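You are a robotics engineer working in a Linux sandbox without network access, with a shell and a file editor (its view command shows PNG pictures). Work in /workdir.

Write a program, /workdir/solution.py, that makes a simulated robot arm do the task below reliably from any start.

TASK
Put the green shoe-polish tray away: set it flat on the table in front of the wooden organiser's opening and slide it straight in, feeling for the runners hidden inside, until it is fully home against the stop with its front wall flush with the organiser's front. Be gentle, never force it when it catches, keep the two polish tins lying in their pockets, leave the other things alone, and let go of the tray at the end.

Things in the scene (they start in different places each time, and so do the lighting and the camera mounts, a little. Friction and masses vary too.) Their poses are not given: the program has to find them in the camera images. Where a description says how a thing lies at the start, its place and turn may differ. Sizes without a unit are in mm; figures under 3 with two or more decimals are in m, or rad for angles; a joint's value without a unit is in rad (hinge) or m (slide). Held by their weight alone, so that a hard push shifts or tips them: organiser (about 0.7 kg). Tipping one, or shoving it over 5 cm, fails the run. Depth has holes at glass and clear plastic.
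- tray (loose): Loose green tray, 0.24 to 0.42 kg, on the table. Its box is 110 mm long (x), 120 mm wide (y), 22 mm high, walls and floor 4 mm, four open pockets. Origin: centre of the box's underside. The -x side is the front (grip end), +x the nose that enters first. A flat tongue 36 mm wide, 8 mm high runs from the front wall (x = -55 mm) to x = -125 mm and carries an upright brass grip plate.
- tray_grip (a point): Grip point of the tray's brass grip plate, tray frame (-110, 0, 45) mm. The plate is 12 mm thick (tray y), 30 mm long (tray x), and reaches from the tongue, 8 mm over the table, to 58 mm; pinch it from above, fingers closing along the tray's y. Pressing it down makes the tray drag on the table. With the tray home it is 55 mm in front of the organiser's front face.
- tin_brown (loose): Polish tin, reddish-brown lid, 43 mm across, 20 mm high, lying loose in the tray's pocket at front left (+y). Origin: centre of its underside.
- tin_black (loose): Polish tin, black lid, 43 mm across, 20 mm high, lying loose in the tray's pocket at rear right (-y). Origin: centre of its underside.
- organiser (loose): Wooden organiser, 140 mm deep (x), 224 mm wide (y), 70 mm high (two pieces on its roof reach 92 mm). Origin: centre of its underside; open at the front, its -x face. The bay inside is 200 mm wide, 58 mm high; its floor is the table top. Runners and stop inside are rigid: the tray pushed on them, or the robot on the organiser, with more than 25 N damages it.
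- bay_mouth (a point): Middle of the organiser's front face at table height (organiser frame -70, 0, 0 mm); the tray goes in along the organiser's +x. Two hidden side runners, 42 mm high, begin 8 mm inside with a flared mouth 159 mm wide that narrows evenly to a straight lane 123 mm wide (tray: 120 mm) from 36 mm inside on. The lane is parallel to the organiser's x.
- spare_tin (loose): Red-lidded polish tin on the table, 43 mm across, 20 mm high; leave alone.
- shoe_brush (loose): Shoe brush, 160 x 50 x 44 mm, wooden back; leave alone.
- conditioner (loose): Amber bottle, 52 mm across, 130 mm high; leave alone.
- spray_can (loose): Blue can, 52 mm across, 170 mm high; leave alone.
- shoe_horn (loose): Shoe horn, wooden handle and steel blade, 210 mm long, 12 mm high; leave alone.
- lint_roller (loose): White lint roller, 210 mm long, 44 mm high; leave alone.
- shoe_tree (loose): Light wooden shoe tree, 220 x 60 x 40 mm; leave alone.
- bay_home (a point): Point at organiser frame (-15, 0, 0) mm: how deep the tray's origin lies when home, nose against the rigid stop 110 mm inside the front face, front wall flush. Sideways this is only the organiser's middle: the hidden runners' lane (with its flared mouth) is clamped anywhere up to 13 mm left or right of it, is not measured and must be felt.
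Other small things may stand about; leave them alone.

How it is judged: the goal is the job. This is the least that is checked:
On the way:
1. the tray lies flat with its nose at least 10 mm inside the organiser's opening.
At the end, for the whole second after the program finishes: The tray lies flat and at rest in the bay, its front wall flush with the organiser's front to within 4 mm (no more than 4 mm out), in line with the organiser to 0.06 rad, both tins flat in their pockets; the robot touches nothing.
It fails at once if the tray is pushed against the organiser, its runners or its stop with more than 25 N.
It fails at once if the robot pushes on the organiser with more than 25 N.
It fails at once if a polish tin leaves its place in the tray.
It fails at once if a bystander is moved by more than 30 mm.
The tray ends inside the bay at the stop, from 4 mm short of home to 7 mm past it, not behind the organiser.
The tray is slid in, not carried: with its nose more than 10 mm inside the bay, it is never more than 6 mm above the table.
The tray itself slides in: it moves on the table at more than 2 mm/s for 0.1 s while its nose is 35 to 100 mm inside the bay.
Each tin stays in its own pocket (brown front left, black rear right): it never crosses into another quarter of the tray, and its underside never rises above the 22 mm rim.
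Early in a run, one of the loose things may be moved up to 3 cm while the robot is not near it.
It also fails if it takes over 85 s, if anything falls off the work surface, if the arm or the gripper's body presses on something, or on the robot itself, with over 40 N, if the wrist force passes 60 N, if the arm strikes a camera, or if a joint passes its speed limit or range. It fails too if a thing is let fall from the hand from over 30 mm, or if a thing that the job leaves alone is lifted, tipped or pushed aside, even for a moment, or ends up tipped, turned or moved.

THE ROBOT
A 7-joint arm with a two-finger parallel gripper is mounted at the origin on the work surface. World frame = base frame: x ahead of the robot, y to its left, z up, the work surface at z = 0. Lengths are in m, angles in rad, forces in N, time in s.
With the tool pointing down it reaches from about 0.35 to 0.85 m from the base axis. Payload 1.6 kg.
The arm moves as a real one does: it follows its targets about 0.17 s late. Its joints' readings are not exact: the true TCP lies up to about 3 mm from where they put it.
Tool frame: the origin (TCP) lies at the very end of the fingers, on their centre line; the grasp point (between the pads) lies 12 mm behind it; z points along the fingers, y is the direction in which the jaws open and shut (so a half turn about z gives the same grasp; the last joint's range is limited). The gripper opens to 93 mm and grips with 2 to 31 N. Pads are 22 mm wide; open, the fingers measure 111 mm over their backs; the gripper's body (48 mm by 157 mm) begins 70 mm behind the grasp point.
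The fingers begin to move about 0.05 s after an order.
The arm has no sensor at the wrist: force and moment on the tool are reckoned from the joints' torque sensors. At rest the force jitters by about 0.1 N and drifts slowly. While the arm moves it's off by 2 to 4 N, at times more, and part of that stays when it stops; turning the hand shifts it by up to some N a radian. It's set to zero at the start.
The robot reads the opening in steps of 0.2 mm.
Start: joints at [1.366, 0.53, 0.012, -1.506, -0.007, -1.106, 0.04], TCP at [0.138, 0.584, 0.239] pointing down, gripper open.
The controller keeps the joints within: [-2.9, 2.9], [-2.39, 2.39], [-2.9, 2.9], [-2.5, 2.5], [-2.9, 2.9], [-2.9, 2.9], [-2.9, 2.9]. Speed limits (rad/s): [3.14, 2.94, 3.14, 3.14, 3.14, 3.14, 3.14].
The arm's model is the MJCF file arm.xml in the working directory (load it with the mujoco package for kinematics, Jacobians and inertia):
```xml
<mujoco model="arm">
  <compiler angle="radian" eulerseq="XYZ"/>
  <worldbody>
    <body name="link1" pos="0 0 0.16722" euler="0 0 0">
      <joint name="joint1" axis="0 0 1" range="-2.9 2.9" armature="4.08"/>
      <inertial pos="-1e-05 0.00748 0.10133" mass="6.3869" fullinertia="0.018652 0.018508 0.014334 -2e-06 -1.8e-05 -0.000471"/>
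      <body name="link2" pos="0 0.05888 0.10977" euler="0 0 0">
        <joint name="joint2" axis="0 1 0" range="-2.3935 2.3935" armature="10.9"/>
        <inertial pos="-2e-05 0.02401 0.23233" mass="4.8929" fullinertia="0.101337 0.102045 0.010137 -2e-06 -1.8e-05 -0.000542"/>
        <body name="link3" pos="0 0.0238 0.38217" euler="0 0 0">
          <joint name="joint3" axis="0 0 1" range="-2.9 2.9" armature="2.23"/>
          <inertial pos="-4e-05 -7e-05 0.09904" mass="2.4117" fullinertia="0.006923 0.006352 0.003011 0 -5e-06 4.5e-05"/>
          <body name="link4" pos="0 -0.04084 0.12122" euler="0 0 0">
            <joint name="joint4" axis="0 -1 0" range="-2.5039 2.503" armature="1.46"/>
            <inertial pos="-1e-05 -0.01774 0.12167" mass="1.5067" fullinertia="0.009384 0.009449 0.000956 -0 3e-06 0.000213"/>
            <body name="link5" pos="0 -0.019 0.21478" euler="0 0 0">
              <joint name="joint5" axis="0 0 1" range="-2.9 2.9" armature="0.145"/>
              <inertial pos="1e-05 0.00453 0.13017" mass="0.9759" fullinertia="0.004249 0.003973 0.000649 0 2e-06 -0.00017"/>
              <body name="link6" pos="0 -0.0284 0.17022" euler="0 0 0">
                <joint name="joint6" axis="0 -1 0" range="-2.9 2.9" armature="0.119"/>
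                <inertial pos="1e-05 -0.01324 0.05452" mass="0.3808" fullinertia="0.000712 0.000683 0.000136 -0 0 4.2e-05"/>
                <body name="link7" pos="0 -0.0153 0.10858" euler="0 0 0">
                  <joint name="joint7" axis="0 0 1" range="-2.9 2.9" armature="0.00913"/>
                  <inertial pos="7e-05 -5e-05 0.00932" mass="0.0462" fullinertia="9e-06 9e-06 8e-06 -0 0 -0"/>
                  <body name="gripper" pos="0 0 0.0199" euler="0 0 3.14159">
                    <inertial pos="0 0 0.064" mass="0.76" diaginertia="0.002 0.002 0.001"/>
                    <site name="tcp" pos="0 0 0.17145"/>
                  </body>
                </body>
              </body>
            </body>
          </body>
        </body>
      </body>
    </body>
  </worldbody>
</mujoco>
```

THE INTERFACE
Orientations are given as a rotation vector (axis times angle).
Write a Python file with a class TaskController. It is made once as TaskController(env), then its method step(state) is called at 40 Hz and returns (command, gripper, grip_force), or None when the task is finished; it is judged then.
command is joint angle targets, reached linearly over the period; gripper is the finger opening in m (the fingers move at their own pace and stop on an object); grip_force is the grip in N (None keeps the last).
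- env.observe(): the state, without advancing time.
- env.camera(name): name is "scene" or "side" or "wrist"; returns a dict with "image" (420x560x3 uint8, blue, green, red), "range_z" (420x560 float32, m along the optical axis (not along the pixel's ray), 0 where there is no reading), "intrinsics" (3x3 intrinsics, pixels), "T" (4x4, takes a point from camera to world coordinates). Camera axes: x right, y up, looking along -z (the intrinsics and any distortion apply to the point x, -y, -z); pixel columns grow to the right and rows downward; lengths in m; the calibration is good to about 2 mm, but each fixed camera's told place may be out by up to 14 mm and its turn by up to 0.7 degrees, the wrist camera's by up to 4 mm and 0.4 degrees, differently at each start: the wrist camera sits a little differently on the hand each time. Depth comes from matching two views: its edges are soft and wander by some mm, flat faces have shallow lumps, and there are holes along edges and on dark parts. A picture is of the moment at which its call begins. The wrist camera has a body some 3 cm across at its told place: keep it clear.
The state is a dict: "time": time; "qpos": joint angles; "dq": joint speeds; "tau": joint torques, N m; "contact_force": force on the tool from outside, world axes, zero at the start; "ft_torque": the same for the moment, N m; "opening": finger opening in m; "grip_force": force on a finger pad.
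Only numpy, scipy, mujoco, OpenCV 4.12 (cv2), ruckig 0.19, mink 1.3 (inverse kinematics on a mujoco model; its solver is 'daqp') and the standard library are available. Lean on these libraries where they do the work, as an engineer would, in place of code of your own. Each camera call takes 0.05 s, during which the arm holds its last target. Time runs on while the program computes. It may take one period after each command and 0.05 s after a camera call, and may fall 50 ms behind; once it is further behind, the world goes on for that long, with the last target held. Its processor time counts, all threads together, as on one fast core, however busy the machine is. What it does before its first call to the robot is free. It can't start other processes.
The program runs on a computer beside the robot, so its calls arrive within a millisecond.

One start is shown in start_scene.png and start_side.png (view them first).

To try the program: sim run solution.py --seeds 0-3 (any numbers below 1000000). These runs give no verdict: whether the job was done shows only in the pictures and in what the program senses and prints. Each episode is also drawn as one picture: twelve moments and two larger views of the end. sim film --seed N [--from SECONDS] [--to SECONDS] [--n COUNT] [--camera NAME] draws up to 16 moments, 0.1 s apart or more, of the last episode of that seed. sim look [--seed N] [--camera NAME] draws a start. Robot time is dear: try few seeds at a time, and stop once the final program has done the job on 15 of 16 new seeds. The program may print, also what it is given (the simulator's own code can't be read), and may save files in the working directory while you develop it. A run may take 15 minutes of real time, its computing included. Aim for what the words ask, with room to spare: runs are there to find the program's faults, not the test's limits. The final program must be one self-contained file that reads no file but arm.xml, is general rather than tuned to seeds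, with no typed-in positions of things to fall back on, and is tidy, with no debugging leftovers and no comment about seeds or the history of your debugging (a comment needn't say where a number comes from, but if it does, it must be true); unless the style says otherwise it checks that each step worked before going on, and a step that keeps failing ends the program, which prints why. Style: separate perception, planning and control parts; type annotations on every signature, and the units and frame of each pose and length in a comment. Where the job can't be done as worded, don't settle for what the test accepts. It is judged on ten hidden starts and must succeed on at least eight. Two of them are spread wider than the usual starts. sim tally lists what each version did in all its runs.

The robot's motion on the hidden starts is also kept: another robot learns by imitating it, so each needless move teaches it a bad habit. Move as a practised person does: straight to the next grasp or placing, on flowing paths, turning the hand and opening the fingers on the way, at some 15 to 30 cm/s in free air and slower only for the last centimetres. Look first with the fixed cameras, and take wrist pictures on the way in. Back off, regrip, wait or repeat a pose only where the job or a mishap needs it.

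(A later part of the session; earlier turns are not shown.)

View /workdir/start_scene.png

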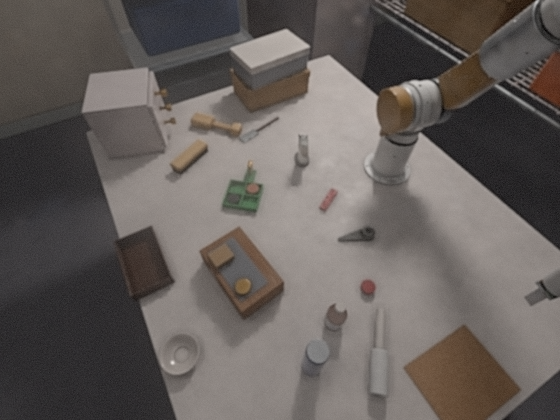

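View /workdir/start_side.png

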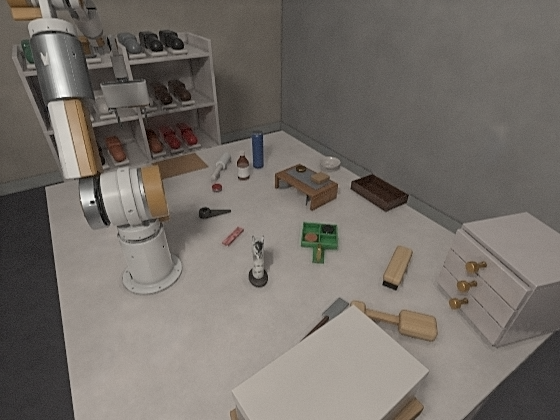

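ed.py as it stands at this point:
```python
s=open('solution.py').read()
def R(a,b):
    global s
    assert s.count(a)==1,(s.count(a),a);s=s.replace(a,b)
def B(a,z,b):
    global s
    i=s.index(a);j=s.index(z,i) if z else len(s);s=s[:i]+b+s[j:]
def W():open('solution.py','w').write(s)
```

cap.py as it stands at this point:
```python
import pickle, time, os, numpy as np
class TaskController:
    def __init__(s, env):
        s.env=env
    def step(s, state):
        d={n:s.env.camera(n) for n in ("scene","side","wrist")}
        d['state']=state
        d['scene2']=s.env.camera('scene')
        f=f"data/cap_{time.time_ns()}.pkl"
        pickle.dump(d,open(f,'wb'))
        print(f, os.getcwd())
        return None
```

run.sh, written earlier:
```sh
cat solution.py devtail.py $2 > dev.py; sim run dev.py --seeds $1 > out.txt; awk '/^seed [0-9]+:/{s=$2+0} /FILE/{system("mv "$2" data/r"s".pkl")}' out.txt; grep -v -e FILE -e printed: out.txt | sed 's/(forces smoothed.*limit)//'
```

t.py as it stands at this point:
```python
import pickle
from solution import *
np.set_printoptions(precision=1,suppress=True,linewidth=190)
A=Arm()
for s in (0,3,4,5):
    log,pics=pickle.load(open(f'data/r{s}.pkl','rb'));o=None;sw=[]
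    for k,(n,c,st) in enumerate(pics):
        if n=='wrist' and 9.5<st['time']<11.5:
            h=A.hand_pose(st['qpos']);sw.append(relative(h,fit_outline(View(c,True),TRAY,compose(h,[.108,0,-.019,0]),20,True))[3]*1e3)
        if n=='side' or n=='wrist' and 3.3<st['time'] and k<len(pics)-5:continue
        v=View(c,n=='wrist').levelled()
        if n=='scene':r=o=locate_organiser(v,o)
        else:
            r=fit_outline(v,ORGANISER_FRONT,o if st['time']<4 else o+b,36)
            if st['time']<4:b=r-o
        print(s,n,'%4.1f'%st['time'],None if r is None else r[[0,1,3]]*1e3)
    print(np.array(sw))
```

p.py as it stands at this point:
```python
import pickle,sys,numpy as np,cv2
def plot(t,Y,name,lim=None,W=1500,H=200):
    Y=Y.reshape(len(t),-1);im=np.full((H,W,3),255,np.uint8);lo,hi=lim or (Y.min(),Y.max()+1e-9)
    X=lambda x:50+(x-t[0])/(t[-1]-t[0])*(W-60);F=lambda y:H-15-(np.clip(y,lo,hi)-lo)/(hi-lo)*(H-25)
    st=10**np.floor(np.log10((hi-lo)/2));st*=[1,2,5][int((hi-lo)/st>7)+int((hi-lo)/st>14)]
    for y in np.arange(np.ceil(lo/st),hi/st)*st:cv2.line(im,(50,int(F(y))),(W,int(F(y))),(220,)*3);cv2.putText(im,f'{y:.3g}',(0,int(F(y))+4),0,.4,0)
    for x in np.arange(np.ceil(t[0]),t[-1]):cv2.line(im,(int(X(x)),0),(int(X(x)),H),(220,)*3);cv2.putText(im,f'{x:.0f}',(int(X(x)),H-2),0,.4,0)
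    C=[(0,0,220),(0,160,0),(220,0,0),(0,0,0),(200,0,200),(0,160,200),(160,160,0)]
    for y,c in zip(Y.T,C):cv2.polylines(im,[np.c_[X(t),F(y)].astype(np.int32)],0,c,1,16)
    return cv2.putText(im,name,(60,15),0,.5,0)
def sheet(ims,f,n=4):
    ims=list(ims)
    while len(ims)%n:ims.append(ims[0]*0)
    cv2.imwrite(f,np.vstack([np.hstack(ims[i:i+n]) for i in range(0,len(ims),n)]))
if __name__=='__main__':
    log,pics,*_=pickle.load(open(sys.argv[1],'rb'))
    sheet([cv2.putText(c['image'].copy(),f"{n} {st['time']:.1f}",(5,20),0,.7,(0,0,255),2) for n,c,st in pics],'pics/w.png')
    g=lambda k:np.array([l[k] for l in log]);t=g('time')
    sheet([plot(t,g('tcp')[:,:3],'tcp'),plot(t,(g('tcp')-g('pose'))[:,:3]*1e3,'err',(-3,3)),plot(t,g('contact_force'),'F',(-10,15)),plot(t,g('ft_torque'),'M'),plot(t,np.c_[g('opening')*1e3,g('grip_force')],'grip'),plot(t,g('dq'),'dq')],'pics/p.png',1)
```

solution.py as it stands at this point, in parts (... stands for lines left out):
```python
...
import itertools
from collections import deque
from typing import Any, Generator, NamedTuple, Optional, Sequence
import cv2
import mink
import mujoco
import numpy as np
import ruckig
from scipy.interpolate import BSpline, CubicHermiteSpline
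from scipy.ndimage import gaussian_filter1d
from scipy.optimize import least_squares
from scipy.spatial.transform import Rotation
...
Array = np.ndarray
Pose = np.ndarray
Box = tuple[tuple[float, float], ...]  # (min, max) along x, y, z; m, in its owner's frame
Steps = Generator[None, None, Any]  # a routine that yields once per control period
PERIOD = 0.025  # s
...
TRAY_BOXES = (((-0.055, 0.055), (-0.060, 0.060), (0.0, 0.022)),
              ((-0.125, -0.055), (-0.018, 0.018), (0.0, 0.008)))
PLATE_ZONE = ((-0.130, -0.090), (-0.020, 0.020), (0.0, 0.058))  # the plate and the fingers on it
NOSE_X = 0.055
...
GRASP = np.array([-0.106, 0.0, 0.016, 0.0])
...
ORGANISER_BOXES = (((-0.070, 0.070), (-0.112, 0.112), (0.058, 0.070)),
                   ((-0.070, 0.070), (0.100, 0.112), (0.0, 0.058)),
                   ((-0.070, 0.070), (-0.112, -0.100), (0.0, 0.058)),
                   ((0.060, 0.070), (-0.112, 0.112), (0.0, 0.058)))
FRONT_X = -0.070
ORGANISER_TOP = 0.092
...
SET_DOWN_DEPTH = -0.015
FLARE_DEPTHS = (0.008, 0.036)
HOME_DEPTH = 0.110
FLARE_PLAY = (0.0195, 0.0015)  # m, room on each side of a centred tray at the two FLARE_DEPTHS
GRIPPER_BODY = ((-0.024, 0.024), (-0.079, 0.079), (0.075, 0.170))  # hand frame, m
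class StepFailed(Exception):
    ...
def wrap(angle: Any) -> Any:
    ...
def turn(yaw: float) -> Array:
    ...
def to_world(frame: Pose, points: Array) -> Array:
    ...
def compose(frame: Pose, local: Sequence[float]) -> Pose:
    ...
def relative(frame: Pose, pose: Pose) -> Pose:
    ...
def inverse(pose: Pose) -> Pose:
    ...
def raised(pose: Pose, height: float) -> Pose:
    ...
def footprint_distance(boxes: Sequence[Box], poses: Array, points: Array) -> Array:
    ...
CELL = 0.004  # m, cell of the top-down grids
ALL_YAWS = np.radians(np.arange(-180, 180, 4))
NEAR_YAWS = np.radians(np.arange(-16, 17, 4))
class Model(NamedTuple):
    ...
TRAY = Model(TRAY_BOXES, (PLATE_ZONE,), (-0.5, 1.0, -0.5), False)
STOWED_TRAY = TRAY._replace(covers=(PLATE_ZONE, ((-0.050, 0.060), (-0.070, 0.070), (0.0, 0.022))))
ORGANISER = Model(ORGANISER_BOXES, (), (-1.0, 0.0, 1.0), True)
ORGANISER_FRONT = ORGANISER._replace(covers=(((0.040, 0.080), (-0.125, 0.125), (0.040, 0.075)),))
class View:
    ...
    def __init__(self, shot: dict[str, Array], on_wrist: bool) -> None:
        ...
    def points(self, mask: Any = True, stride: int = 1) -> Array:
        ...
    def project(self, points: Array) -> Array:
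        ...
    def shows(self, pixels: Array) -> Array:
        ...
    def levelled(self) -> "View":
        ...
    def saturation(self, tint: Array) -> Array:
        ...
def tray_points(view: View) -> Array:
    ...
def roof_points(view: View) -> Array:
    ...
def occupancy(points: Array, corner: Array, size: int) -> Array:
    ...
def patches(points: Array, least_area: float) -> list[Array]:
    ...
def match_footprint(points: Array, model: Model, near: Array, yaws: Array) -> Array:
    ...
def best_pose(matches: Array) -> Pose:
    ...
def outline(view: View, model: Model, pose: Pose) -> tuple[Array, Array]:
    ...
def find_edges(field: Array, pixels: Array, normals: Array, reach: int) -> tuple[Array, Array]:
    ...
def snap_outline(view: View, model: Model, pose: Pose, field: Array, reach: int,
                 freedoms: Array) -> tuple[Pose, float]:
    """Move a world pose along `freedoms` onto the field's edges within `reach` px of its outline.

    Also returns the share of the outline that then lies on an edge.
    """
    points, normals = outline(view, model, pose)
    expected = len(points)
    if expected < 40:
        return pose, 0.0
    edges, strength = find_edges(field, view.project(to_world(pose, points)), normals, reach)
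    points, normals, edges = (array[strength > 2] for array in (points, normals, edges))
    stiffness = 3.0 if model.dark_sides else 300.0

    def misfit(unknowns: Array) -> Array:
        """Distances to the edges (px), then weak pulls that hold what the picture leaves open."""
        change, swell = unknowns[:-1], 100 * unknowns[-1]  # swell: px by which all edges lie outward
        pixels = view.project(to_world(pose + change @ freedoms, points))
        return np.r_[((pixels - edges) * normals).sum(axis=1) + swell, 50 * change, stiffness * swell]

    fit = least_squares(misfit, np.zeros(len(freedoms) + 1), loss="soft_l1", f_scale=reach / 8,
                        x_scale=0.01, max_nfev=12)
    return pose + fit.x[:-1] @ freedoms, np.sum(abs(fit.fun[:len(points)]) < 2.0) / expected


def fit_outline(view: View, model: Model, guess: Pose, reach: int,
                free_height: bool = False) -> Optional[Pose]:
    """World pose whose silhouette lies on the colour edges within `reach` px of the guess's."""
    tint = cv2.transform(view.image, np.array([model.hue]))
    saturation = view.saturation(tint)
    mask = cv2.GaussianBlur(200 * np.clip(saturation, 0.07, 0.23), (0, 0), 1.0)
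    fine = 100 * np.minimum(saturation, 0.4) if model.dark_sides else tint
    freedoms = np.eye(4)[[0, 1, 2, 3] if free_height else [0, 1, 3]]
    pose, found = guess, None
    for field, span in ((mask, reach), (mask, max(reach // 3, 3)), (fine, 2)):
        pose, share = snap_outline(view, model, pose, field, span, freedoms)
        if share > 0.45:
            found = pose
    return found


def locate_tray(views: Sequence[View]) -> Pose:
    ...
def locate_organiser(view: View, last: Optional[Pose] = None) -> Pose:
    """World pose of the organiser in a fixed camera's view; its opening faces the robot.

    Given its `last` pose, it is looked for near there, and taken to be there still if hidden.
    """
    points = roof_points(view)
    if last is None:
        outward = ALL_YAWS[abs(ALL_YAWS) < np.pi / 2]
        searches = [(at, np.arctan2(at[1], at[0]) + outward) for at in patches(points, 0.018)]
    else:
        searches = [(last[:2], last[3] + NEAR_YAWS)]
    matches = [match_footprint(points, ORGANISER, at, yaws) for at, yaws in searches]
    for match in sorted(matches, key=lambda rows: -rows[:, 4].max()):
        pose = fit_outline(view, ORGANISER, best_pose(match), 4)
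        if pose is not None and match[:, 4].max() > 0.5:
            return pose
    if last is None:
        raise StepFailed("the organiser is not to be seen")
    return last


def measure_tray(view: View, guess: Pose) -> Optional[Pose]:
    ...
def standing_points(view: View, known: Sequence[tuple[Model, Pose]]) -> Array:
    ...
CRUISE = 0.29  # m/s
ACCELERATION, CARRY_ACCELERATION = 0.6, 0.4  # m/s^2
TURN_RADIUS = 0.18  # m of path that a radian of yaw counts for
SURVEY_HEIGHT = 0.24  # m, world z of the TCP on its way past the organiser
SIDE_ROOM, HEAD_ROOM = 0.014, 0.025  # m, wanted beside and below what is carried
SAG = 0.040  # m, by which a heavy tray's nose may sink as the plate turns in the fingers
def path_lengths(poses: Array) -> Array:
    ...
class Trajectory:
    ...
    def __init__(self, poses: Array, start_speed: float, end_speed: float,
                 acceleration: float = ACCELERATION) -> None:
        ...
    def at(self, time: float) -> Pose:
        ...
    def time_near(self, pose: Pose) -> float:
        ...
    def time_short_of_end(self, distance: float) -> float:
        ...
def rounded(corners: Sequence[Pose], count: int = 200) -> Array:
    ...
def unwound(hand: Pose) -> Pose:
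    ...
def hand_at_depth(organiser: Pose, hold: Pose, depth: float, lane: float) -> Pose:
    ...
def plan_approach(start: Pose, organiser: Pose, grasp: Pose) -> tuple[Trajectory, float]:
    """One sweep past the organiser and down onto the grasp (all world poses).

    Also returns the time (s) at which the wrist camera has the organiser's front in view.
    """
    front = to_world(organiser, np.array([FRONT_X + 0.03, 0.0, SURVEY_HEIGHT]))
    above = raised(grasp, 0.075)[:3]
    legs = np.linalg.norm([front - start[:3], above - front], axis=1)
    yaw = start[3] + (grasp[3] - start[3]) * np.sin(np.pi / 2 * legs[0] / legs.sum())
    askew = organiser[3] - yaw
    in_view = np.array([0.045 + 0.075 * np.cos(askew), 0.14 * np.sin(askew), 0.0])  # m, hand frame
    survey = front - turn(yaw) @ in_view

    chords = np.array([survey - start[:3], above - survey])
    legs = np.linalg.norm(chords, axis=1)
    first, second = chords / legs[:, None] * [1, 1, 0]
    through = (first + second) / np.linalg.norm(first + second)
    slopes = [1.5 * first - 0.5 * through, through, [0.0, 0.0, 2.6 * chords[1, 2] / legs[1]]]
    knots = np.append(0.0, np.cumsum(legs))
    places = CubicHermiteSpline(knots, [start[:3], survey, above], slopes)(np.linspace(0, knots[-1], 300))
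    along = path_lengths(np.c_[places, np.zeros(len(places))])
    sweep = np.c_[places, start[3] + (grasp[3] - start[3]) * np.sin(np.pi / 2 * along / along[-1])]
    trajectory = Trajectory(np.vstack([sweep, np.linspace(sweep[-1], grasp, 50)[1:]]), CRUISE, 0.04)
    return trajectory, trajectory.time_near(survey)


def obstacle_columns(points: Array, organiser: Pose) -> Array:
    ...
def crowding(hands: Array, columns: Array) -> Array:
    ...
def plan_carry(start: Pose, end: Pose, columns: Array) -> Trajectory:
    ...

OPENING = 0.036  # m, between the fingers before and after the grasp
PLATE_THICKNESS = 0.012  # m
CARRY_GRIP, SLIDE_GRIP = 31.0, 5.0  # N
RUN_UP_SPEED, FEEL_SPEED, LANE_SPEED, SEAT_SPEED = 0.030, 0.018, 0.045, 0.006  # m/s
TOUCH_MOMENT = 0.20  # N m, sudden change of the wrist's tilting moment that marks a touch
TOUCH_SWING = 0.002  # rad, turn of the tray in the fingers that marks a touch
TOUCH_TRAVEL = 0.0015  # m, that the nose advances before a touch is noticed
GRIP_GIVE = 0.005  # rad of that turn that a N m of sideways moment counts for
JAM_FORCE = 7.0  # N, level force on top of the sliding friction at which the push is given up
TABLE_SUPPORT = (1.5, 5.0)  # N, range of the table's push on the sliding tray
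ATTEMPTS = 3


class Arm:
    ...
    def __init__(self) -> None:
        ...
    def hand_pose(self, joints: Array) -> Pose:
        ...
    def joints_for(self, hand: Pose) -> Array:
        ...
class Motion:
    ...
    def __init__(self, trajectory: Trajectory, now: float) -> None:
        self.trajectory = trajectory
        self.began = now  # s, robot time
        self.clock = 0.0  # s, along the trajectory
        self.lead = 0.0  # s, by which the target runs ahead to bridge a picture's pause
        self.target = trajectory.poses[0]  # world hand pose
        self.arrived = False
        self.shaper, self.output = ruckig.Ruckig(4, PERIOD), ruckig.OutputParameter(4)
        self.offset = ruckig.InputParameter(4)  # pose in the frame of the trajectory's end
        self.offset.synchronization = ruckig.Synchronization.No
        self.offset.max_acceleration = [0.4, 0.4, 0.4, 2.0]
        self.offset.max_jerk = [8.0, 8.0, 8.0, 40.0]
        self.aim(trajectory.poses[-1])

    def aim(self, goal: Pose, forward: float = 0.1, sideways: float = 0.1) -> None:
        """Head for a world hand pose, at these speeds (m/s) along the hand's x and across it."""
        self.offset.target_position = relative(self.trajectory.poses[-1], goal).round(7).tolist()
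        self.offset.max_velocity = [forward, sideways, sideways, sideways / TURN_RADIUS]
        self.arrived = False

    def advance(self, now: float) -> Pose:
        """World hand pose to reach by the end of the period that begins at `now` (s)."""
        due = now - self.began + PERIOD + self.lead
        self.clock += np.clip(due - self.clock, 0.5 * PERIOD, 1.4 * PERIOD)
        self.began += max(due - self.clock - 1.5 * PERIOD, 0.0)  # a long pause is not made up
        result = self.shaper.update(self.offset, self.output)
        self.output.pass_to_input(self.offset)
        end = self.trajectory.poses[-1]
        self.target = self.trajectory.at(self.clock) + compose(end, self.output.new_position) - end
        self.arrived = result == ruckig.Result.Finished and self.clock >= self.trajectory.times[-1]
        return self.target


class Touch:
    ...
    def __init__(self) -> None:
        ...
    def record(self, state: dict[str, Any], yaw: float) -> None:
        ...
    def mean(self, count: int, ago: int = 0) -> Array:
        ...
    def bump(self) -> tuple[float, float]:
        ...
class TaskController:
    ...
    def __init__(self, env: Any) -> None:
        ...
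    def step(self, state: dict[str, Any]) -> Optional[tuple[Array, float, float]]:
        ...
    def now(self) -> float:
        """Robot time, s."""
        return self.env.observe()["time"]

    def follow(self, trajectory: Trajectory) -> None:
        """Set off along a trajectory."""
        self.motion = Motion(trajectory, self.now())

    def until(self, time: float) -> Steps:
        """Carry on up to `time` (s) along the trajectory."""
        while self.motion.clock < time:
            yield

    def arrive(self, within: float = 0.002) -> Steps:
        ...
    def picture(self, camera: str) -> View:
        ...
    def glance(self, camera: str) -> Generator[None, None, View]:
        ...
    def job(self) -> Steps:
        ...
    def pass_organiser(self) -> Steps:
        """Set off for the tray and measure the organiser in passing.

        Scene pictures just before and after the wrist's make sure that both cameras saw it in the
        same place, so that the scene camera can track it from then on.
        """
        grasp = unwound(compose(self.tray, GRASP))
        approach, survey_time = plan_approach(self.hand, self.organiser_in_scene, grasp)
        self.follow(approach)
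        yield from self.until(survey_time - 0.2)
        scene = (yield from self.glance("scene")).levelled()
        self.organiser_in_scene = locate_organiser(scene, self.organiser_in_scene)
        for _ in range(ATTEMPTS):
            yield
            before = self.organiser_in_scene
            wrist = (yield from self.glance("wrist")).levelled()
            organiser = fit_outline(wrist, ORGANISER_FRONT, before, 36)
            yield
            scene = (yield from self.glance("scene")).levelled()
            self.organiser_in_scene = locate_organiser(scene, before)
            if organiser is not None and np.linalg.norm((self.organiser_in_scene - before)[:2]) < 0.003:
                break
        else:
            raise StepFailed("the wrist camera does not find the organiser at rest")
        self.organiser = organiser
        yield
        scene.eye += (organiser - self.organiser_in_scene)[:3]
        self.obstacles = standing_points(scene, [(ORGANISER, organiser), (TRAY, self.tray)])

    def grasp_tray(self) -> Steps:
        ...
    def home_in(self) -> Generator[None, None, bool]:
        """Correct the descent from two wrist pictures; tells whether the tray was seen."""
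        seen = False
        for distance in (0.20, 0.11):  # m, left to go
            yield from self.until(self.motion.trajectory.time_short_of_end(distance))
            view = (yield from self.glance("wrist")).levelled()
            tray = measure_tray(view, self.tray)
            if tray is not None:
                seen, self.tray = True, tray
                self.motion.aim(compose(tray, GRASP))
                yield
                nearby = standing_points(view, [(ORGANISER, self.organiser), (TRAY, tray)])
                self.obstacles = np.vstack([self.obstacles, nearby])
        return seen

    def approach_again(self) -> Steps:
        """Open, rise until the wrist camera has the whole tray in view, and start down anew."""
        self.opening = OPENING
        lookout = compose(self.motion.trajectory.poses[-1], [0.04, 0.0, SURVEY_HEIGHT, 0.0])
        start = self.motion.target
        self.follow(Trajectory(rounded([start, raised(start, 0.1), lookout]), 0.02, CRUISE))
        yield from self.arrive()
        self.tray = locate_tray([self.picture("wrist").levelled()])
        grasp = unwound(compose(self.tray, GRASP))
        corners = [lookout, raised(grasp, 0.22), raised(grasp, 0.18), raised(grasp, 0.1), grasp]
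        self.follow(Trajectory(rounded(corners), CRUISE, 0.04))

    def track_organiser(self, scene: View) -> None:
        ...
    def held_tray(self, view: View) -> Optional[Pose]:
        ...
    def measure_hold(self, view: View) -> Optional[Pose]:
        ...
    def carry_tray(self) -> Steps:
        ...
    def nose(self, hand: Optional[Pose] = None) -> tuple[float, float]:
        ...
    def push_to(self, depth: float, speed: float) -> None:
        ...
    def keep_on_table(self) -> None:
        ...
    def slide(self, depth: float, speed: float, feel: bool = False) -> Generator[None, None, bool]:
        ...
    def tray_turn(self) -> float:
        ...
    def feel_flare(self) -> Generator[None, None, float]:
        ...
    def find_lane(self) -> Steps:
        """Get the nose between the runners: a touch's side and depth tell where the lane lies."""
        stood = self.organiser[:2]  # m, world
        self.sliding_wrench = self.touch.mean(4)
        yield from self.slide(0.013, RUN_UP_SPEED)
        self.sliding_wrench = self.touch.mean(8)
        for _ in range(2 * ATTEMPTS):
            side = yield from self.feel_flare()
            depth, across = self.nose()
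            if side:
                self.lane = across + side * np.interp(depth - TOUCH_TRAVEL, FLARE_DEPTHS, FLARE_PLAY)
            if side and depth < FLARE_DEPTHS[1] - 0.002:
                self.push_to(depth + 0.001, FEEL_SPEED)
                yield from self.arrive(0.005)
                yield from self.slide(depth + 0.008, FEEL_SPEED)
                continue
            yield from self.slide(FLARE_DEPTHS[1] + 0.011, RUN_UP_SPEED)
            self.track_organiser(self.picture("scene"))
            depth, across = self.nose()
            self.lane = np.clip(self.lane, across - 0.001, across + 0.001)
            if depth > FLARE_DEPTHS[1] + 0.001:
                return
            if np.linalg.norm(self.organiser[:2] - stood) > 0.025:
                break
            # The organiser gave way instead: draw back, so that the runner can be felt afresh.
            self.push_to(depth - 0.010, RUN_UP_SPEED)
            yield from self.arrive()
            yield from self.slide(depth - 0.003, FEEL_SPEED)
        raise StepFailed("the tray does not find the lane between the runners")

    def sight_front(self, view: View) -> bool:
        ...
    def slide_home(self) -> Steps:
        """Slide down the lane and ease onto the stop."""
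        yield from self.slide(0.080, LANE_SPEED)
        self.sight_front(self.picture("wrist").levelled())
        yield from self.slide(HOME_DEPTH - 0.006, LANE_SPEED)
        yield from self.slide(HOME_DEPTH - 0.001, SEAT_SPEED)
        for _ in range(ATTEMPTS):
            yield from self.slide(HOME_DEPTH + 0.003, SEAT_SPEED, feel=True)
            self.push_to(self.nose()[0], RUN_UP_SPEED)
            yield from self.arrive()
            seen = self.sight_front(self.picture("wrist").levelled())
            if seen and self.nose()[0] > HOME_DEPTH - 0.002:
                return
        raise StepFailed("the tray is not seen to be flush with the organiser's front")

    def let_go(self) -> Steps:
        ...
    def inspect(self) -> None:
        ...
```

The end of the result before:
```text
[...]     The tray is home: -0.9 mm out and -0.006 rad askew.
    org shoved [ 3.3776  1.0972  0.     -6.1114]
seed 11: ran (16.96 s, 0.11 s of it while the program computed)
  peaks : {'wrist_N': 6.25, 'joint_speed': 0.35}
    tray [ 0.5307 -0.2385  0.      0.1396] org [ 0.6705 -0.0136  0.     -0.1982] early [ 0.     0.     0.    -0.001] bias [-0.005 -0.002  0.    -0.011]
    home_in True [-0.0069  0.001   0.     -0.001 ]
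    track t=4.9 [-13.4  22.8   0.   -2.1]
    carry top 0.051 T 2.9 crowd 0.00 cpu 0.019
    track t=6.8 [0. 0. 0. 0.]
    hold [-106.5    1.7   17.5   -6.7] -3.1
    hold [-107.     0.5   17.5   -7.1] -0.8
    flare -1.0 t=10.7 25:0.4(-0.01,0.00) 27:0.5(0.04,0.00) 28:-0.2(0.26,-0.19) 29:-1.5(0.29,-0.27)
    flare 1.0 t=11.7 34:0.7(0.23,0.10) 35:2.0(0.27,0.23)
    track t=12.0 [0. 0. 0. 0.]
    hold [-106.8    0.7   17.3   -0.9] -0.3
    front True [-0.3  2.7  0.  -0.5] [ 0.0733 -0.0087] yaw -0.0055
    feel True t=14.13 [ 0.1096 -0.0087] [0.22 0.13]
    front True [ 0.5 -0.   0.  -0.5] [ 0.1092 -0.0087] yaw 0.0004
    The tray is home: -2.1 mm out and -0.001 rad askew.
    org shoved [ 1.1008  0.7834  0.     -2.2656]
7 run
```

```bash
cd /workdir; cat > t.py <<'E'
import pickle
from solution import *
from p import sheet
np.set_printoptions(precision=1,suppress=True,linewidth=190)
src=open('solution.py').read();m={};exec(src.replace("3.0 if model","300. if model"),m)
ims=[]
for s in (4,6,7,8,9,10,11):
    log,pics=pickle.load(open(f'data/r{s}.pkl','rb'));V=lambda k:View(pics[k][1],pics[k][0]=='wrist').levelled()
    o1=locate_organiser(V(4));o2=locate_organiser(V(-2));l=[l for l in log if l['grip_force']>1][-1];t=compose(l['tcp'],inverse(l['hold']));t[2]=0;out=[]
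    for f in(fit_outline,m['fit_outline']):
        a=f(V(3),ORGANISER_FRONT,o1,36)+o2-o1;b=f(V(-1),ORGANISER_FRONT,a,16);tr=f(V(-1),STOWED_TRAY,t,12)
        out+=['survey-final',relative(b,a)[[0,1,3]]*1e3,'gap %.1f'%(-15-relative(b,tr)[0]*1e3)]
    print(s,*out);ims+=[pics[3][1]['image'],pics[-1][1]['image']]
sheet(ims[2:],'pics/w.png')
E
python t.py
```

View /workdir/pics/w.png

```text
4 survey-final [ 0.2  2.4 -3.6] gap -1.3 survey-final [-0.3  2.2 -1.4] gap 0.2
6 survey-final [ 0.5 -0.5  5.2] gap -2.9 survey-final [-1.1 -0.3  4.5] gap -0.6
7 survey-final [0.2 1.3 8.7] gap -2.0 survey-final [-0.4  1.3  8.9] gap 0.1
8 survey-final [ 1.6 -2.9  4.7] gap -0.4 survey-final [ 1.4 -3.1  5.5] gap 0.3
9 survey-final [ 1.8 -0.3  1.4] gap -1.0 survey-final [ 2.  -0.6  0.1] gap -0.3
10 survey-final [ 3.1 -4.8 10.4] gap -0.9 survey-final [ 2.  -4.   9.5] gap 0.3
11 survey-final [ 1.5 -2.3 -2.6] gap -1.3 survey-final [ 1.8 -2.7 -1.6] gap -0.6
```

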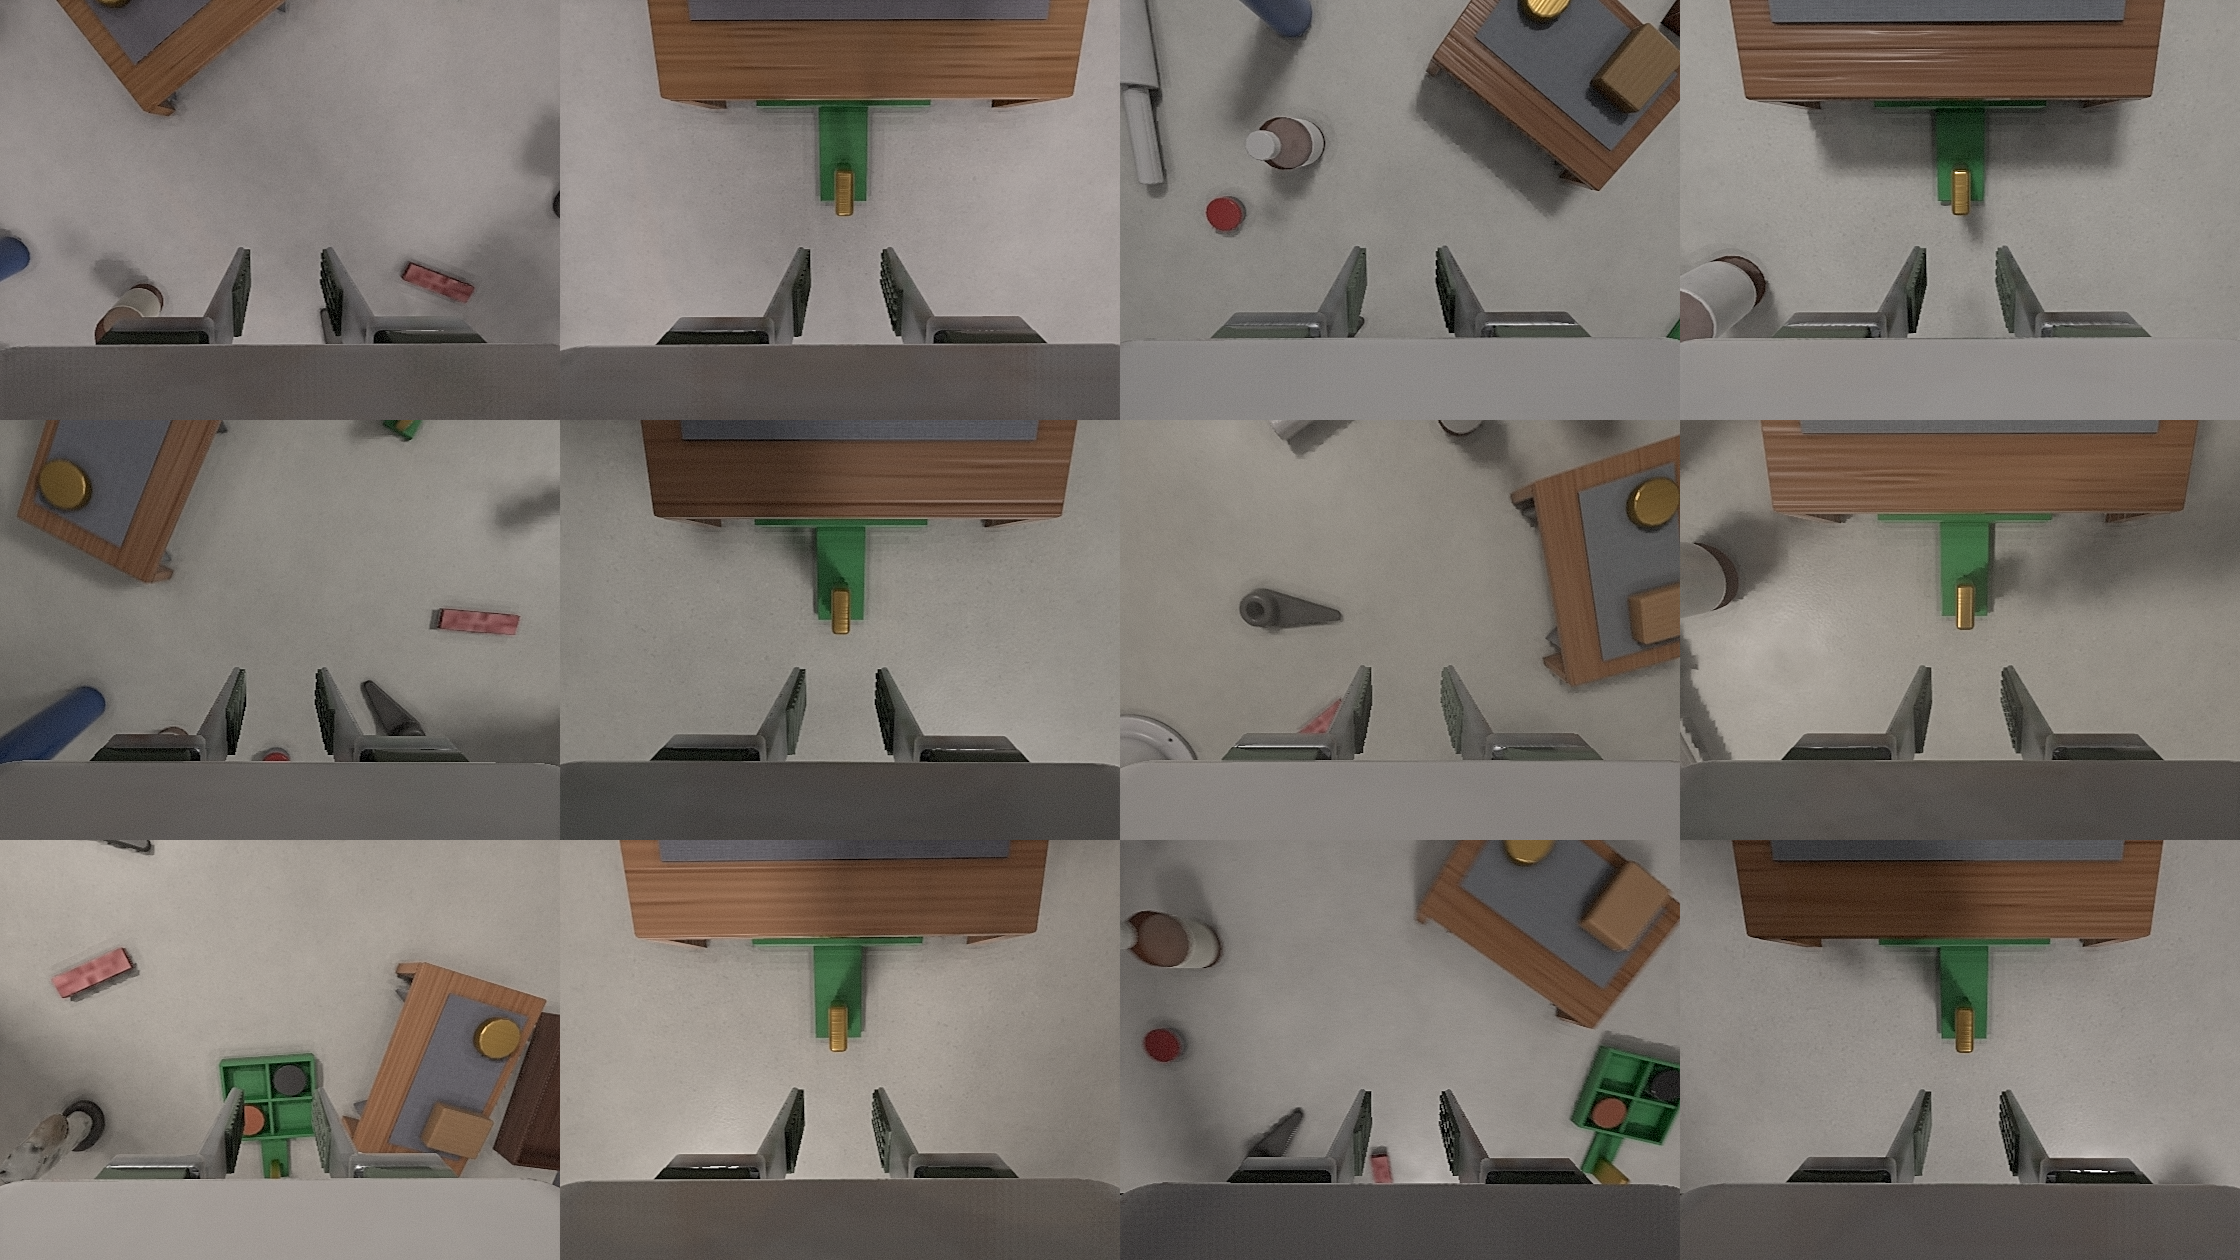

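```bash
cd /workdir; python - <<'E'
from ed import *
B("    stiffness = 3.0","\n\ndef fit_outline",'''
    def misfit(change: Array) -> Array:
        """Distances to the edges (px), then a weak pull that holds what the picture leaves open."""
        pixels = view.project(to_world(pose + change @ freedoms, points))
        return np.append(((pixels - edges) * normals).sum(axis=1), 50 * change)

    fit = least_squares(misfit, np.zeros(len(freedoms)), loss="soft_l1", f_scale=reach / 8,
                        x_scale=0.01, max_nfev=12)
    return pose + fit.x @ freedoms, np.sum(abs(fit.fun[:len(points)]) < 2.0) / expected
''')
R("TOUCH_TRAVEL = 0.0015  # m, that the nose advances before a touch is noticed\n","")
R("depth - TOUCH_TRAVEL","depth")
R("0.045 + 0.075 * np.cos(askew), 0.14","0.045 + 0.055 * np.cos(askew), 0.13")
R("survey_time - 0.2","survey_time - 0.12")
R('''        self.target = trajectory.poses[0]''','''        self.gate = np.inf  # s along the trajectory, at which it eases to a halt
        self.target = trajectory.poses[0]''')
R('''        self.clock += np.clip(due - self.clock, 0.5 * PERIOD, 1.4 * PERIOD)
''','''        stride = np.clip(due - self.clock, 0.5 * PERIOD, 1.4 * PERIOD)
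        self.clock += min(stride, 0.2 * max(self.gate - self.clock, 0.0))
''')
R('''    def advance(self''','''    def pending(self) -> float:
        """How far (m) the offset has still to go."""
        return np.linalg.norm(np.subtract(self.offset.target_position, self.offset.current_position)[:3])

    def advance(self''')
R('''    def until(self''','''    def approach(self, trajectory: Trajectory) -> None:
        """Set off for a grasp, but for now no lower than just above the grip plate."""
        self.follow(trajectory)
        self.motion.gate = trajectory.time_short_of_end(PLATE_ZONE[2][1] - GRASP[2] + 0.006)

    def until(self''')
R('''        approach, survey_time = plan_approach(self.hand, self.organiser_in_scene, grasp)
        self.follow(approach)''','''        sweep, survey_time = plan_approach(self.hand, self.organiser_in_scene, grasp)
        self.approach(sweep)''')
R("self.follow(Trajectory(rounded(corners), CRUISE, 0.04))","self.approach(Trajectory(rounded(corners), CRUISE, 0.04))")
R('''        return seen

''','''        if not seen:
            yield from self.until(self.motion.gate - PERIOD)
            return False
        while self.motion.pending() > 0.004:
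            yield
        self.motion.gate = np.inf
        return True

''')
R('''        yield from self.slide(0.080, LANE_SPEED)
        self.sight_front(self.picture("wrist").levelled())
''','''        for depth in (0.074, 0.096):
            yield from self.slide(depth, LANE_SPEED)
            self.sight_front(self.picture("wrist").levelled())
''')
R('''Set''' if 0 else '''        self.obstacles = standing_points(scene, [(ORGANISER, organiser), (TRAY, self.tray)])''','''        self.obstacles = standing_points(scene, [(ORGANISER, organiser), (TRAY, self.tray)])''')
W()
E
cat > fault.py <<'E'
_T=TaskController
class TaskController(_T):
    n=0;m=0
    def pass_organiser(s):
        s.tray=s.tray+[0,0,0,1.57]
        yield from super().pass_organiser()
    def feel_flare(s):
        s.m+=1
        if s.m==1: return 0.
        return (yield from super().feel_flare())
E
sh run.sh 5,6 fault.py
```

```text
seed 5: ran (21.52 s, 0.2 s of it while the program computed)
  peaks : {'wrist_N': 6.1, 'joint_speed': 0.54}
    tray [ 0.5056 -0.173   0.      0.8021] org [ 0.7029  0.0897  0.     -0.0958] early [ 0.  0.  0. -0.] bias [-0.007 -0.004  0.    -0.004]
    home_in False [0. 0. 0. 0.]
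    home_in True [-0.0039 -0.0023  0.      0.0107]
    track t=8.8 [-27.    8.9   0.   -0.9]
    carry top 0.051 T 2.7 crowd 0.26 cpu 0.020
    track t=10.4 [0. 0. 0. 0.]
    hold [-104.8    1.3   17.5    0.7] -3.3
    hold [-105.1    1.2   17.5    0.6] -0.3
    track t=14.0 [  7.2   7.1   0.  -73.8]
    flare -1.0 t=15.8 30:-3.5(0.16,0.06) 33:-3.3(-0.17,-0.11) 35:-3.4(-0.05,-0.04) 37:-5.7(0.23,-0.22)
    track t=16.1 [  3.    2.6   0.  -20.2]
    hold [-105.4    1.2   17.4    4.5] 0.3
    front True [-0.1 -2.8  0.  -6.2] [ 0.0683 -0.0107] yaw 0.0020
    hold [-105.4    1.3   17.4    2.4] 0.4
    front True [0.6 1.  0.  4.6] [ 0.0894 -0.0125] yaw -0.0027
    feel False t=18.70 [ 0.1116 -0.0127] [0.17 0.03]
    front True [3.1 0.  0.  0.5] [ 0.1095 -0.0126] yaw -0.0010
    The tray is home: 0.0 mm out and -0.003 rad askew.
    org shoved [ 14.382    8.5859   0.     -92.626 ]
seed 6: ran (22.05 s, 0.12 s of it while the program computed)
  peaks : {'wrist_N': 4.58, 'joint_speed': 0.53}
    tray [ 0.6254 -0.282   0.      0.453 ] org [ 0.7299  0.0402  0.     -0.0513] early [ 0.023 -0.002  0.    -0.001] bias [-0.005 -0.005  0.    -0.002]
    home_in False [0. 0. 0. 0.]
    home_in True [-0.0054  0.0032  0.     -0.018 ]
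    track t=9.0 [0. 0. 0. 0.]
    carry top 0.051 T 3.0 crowd 0.09 cpu 0.020
    track t=10.9 [0. 0. 0. 0.]
    hold [-104.8    1.5   17.5   -3.7] 0.8
    hold [-105.6    1.8   17.5   -3.1] -1.0
    track t=14.4 [ 7.1 -5.9  0.  67.3]
    flare 1.0 t=16.0 30:2.8(0.04,0.11) 33:3.6(-0.01,0.32) 34:5.7(0.22,0.44)
    flare 0.0 t=16.9 39:2.0(0.18,0.04)
    track t=17.1 [0. 0. 0. 0.]
    hold [-105.6    1.9   17.5   -1.7] -0.4
    front True [ -1.4  -3.2   0.  -13.5] [0.0694 0.0146] yaw 0.0124
    hold [-105.6    1.9   17.4   -1.6] -0.4
    front True [0.7 1.5 0.  3.9] [0.089  0.0129] yaw -0.0039
    feel True t=19.23 [0.1094 0.0132] [0.22 0.11]
    front True [0.8 0.  0.  1.3] [0.1093 0.013 ] yaw -0.0015
    The tray is home: -0.5 mm out and -0.004 rad askew.
    org shoved [ 9.3943 -6.0311  0.     69.4204]
seed 5 drawn, picture: /workdir/pics/film_33_5.png
seed 6 drawn, picture: /workdir/pics/film_33_6.png
2 run
```

```bash
cd /workdir; sim run cap.py --seeds 100-139 > out.txt; awk '/^seed [0-9]+:/{s=$2+0} /data\/cap/{system("mv "$1" data/s"s".pkl")}' out.txt
cat > t.py <<'E'
from solution import *
import pickle,time
np.set_printoptions(precision=3,suppress=True,linewidth=170)
for i in range(100,140):
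    D=pickle.load(open(f'data/s{i}.pkl','rb'));V=[View(D[n],False).levelled() for n in('scene','side')]
    try: tray,org=locate_tray(V),locate_organiser(V[0]);t0=locate_tray(V[:1]);t1=locate_tray(V[1:])
    except Exception as e: print(i,e);continue
    cols=obstacle_columns(standing_points(V[0],[(TRAY,tray),(TRAY,t0),(ORGANISER,org)]),org)
    g=unwound(compose(t0,GRASP));t=time.time();c=plan_carry(g,unwound(hand_at_depth(org,GRASP,-.015,0)),cols);t=time.time()-t
    ap,ts=plan_approach(np.array([.138,.584,.238,1.34]),org,g)
    body=lambda P:np.maximum(footprint_distance([GRIPPER_BODY],P,cols),P[:,2:3]+.075-cols[:,2]).min()
    sl=np.array([hand_at_depth(org,GRASP,d,0) for d in np.linspace(-.015,.11,10)])
    print(i,tray[[0,1,3]],org[[0,1,3]],'dyaw %.2f top %.3f T %.1f crowd %.2f cpu %.2f gapT %.1f body %.3f %.3f'%(wrap(t0[3]-t1[3]),c.poses[:,2].max(),c.times[-1],crowding(c.poses,cols).max(),t,ap.time_short_of_end(.2)-ts,body(ap.poses),body(sl)))
E
python t.py
```

```text
100 [ 0.49  -0.257  2.793] [ 0.697  0.101 -0.2  ] dyaw 0.00 top 0.066 T 4.3 crowd 0.00 cpu 0.03 gapT 1.6 body 0.046 0.027
101 [ 0.531 -0.135 -2.094] [ 0.726 -0.028  0.029] dyaw 0.00 top 0.126 T 3.7 crowd 1.04 cpu 0.11 gapT 0.4 body -0.001 0.027
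102 [ 0.522 -0.189 -1.745] [ 0.66   0.105 -0.08 ] dyaw 0.00 top 0.066 T 3.1 crowd 0.00 cpu 0.02 gapT 0.7 body 0.063 0.027
103 [ 0.562 -0.36  -2.304] [ 0.703 -0.073  0.135] dyaw 0.00 top 0.066 T 3.6 crowd 0.03 cpu 0.02 gapT 0.8 body 0.045 0.027
104 [ 0.515 -0.351 -2.164] [ 0.705  0.221 -0.164] dyaw 0.00 top 0.236 T 5.0 crowd 0.44 cpu 0.07 gapT 1.7 body 0.044 0.018
105 [ 0.464 -0.096  1.396] [0.629 0.163 0.001] dyaw 0.00 top 0.066 T 3.3 crowd 0.00 cpu 0.01 gapT 0.9 body 0.079 0.027
106 [ 0.517 -0.222 -2.164] [ 0.735  0.061 -0.016] dyaw 0.07 top 0.066 T 3.3 crowd 0.00 cpu 0.01 gapT 0.8 body 0.094 0.027
107 [ 0.549 -0.305 -0.628] [0.714 0.113 0.083] dyaw 0.00 top 0.066 T 3.0 crowd 0.00 cpu 0.01 gapT 1.0 body 0.082 0.027
108 [ 0.544 -0.163 -2.793] [ 0.698  0.155 -0.068] dyaw 0.00 top 0.066 T 3.8 crowd 0.00 cpu 0.01 gapT 1.2 body 0.068 0.027
109 [ 0.508 -0.271  1.396] [ 0.679  0.236 -0.09 ] dyaw 0.28 top 0.066 T 4.0 crowd 0.00 cpu 0.01 gapT 1.8 body 0.045 0.027
110 [ 0.456 -0.223  2.513] [ 0.695  0.14  -0.012] dyaw 0.00 top 0.066 T 3.9 crowd 0.00 cpu 0.01 gapT 1.0 body 0.053 0.027
111 [ 0.546 -0.259  1.536] [0.658 0.126 0.049] dyaw 0.35 top 0.066 T 3.6 crowd 0.00 cpu 0.01 gapT 1.3 body 0.042 0.027
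112 [ 0.542 -0.214 -0.209] [ 0.705  0.128 -0.19 ] dyaw 0.00 top 0.066 T 3.0 crowd 0.00 cpu 0.01 gapT 1.1 body 0.123 0.027
113 [ 0.513 -0.346 -1.117] [ 0.61  -0.004  0.037] dyaw 0.00 top 0.066 T 2.9 crowd 0.12 cpu 0.01 gapT 0.7 body 0.057 0.027
114 [ 0.61  -0.32  -1.047] [ 0.713 -0.023  0.076] dyaw -0.07 top 0.066 T 2.8 crowd 0.00 cpu 0.01 gapT 0.5 body 0.037 0.027
115 [ 0.442 -0.339 -2.583] [0.647 0.108 0.131] dyaw 0.00 top 0.066 T 3.8 crowd 0.00 cpu 0.01 gapT 1.4 body 0.093 0.027
116 [ 0.477 -0.297  0.628] [0.695 0.065 0.175] dyaw 0.00 top 0.066 T 3.1 crowd 0.00 cpu 0.01 gapT 1.3 body 0.049 0.027
117 [ 0.57  -0.11   2.723] [ 0.668  0.147 -0.063] dyaw -0.07 top 0.066 T 4.0 crowd 0.00 cpu 0.02 gapT 0.7 body 0.080 0.027
118 [ 0.473 -0.25  -2.793] [ 0.612  0.083 -0.124] dyaw 0.00 top 0.066 T 3.8 crowd 0.19 cpu 0.02 gapT 1.3 body 0.044 0.027
119 [ 0.527 -0.256  0.489] [ 0.664  0.06  -0.152] dyaw 0.00 top 0.066 T 3.2 crowd 0.00 cpu 0.01 gapT 1.2 body 0.051 0.027
120 [ 0.552 -0.187  1.885] [0.659 0.114 0.036] dyaw 0.00 top 0.066 T 3.6 crowd 0.00 cpu 0.01 gapT 1.0 body 0.041 0.027
121 [ 0.525 -0.194  1.955] [0.616 0.076 0.022] dyaw -1.61 top 0.066 T 3.6 crowd 0.16 cpu 0.01 gapT 0.9 body 0.044 0.027
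122 [ 0.478 -0.304  1.745] [ 0.71  -0.041 -0.116] dyaw 0.00 top 0.066 T 3.5 crowd 0.00 cpu 0.01 gapT 0.9 body 0.046 0.027
123 [ 0.545 -0.135 -0.698] [ 0.686  0.04  -0.132] dyaw 0.00 top 0.066 T 2.6 crowd 0.00 cpu 0.02 gapT 0.5 body 0.062 0.027
124 [ 0.599 -0.157  0.908] [0.731 0.105 0.08 ] dyaw 0.00 top 0.066 T 3.0 crowd 0.00 cpu 0.01 gapT 0.9 body 0.073 0.027
125 [ 0.607 -0.266 -0.628] [ 0.695  0.183 -0.136] dyaw 0.00 top 0.066 T 3.3 crowd 0.00 cpu 0.01 gapT 1.2 body 0.122 0.027
126 [ 0.479 -0.25   1.536] [0.649 0.103 0.185] dyaw 0.00 top 0.066 T 3.4 crowd 0.03 cpu 0.01 gapT 1.2 body 0.048 0.027
127 [ 0.515 -0.21  -2.025] [0.624 0.098 0.159] dyaw 0.00 top 0.066 T 3.4 crowd 0.00 cpu 0.01 gapT 0.8 body 0.061 0.027
128 [ 0.48  -0.054  1.676] [ 0.668  0.163 -0.057] dyaw 0.21 top 0.066 T 3.4 crowd 0.00 cpu 0.01 gapT 0.8 body 0.133 0.027
129 [ 0.538 -0.119  0.977] [0.714 0.036 0.147] dyaw 0.00 top 0.066 T 2.7 crowd 0.00 cpu 0.01 gapT 0.7 body 0.084 0.027
130 [ 0.546 -0.207  1.396] [ 0.695  0.041 -0.045] dyaw 0.00 top 0.066 T 3.3 crowd 0.00 cpu 0.01 gapT 0.9 body 0.043 0.027
131 [ 0.573 -0.199  0.   ] [ 0.726  0.101 -0.143] dyaw 0.00 top 0.066 T 3.0 crowd 0.00 cpu 0.01 gapT 1.0 body 0.122 0.027
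132 [ 0.599 -0.233  0.279] [0.696 0.033 0.148] dyaw 0.00 top 0.066 T 2.8 crowd 0.00 cpu 0.01 gapT 0.8 body 0.081 0.027
133 [ 0.557 -0.183 -0.279] [0.75  0.044 0.03 ] dyaw 0.00 top 0.066 T 2.6 crowd 0.00 cpu 0.01 gapT 0.7 body 0.124 0.027
134 [ 0.467 -0.311  0.768] [ 0.617 -0.002  0.094] dyaw 0.00 top 0.066 T 3.1 crowd 0.00 cpu 0.01 gapT 1.1 body 0.047 0.027
135 [ 0.515 -0.291  0.559] [0.706 0.155 0.184] dyaw 0.00 top 0.066 T 3.3 crowd 0.00 cpu 0.02 gapT 1.5 body 0.049 0.027
136 [ 0.603 -0.258  1.466] [ 0.704  0.022 -0.058] dyaw 0.00 top 0.066 T 3.5 crowd 0.00 cpu 0.02 gapT 1.0 body 0.044 0.027
137 [ 0.503 -0.258 -0.349] [ 0.657 -0.009  0.047] dyaw 0.00 top 0.066 T 2.6 crowd 0.00 cpu 0.01 gapT 0.7 body 0.082 0.027
138 [ 0.602 -0.265 -1.117] [ 0.686 -0.003  0.168] dyaw -0.07 top 0.126 T 3.4 crowd 0.53 cpu 0.06 gapT 0.5 body 0.007 0.027
139 [ 0.413 -0.295 -1.676] [ 0.63   0.077 -0.174] dyaw -0.07 top 0.096 T 3.5 crowd 0.04 cpu 0.02 gapT 1.0 body 0.064 0.027
```

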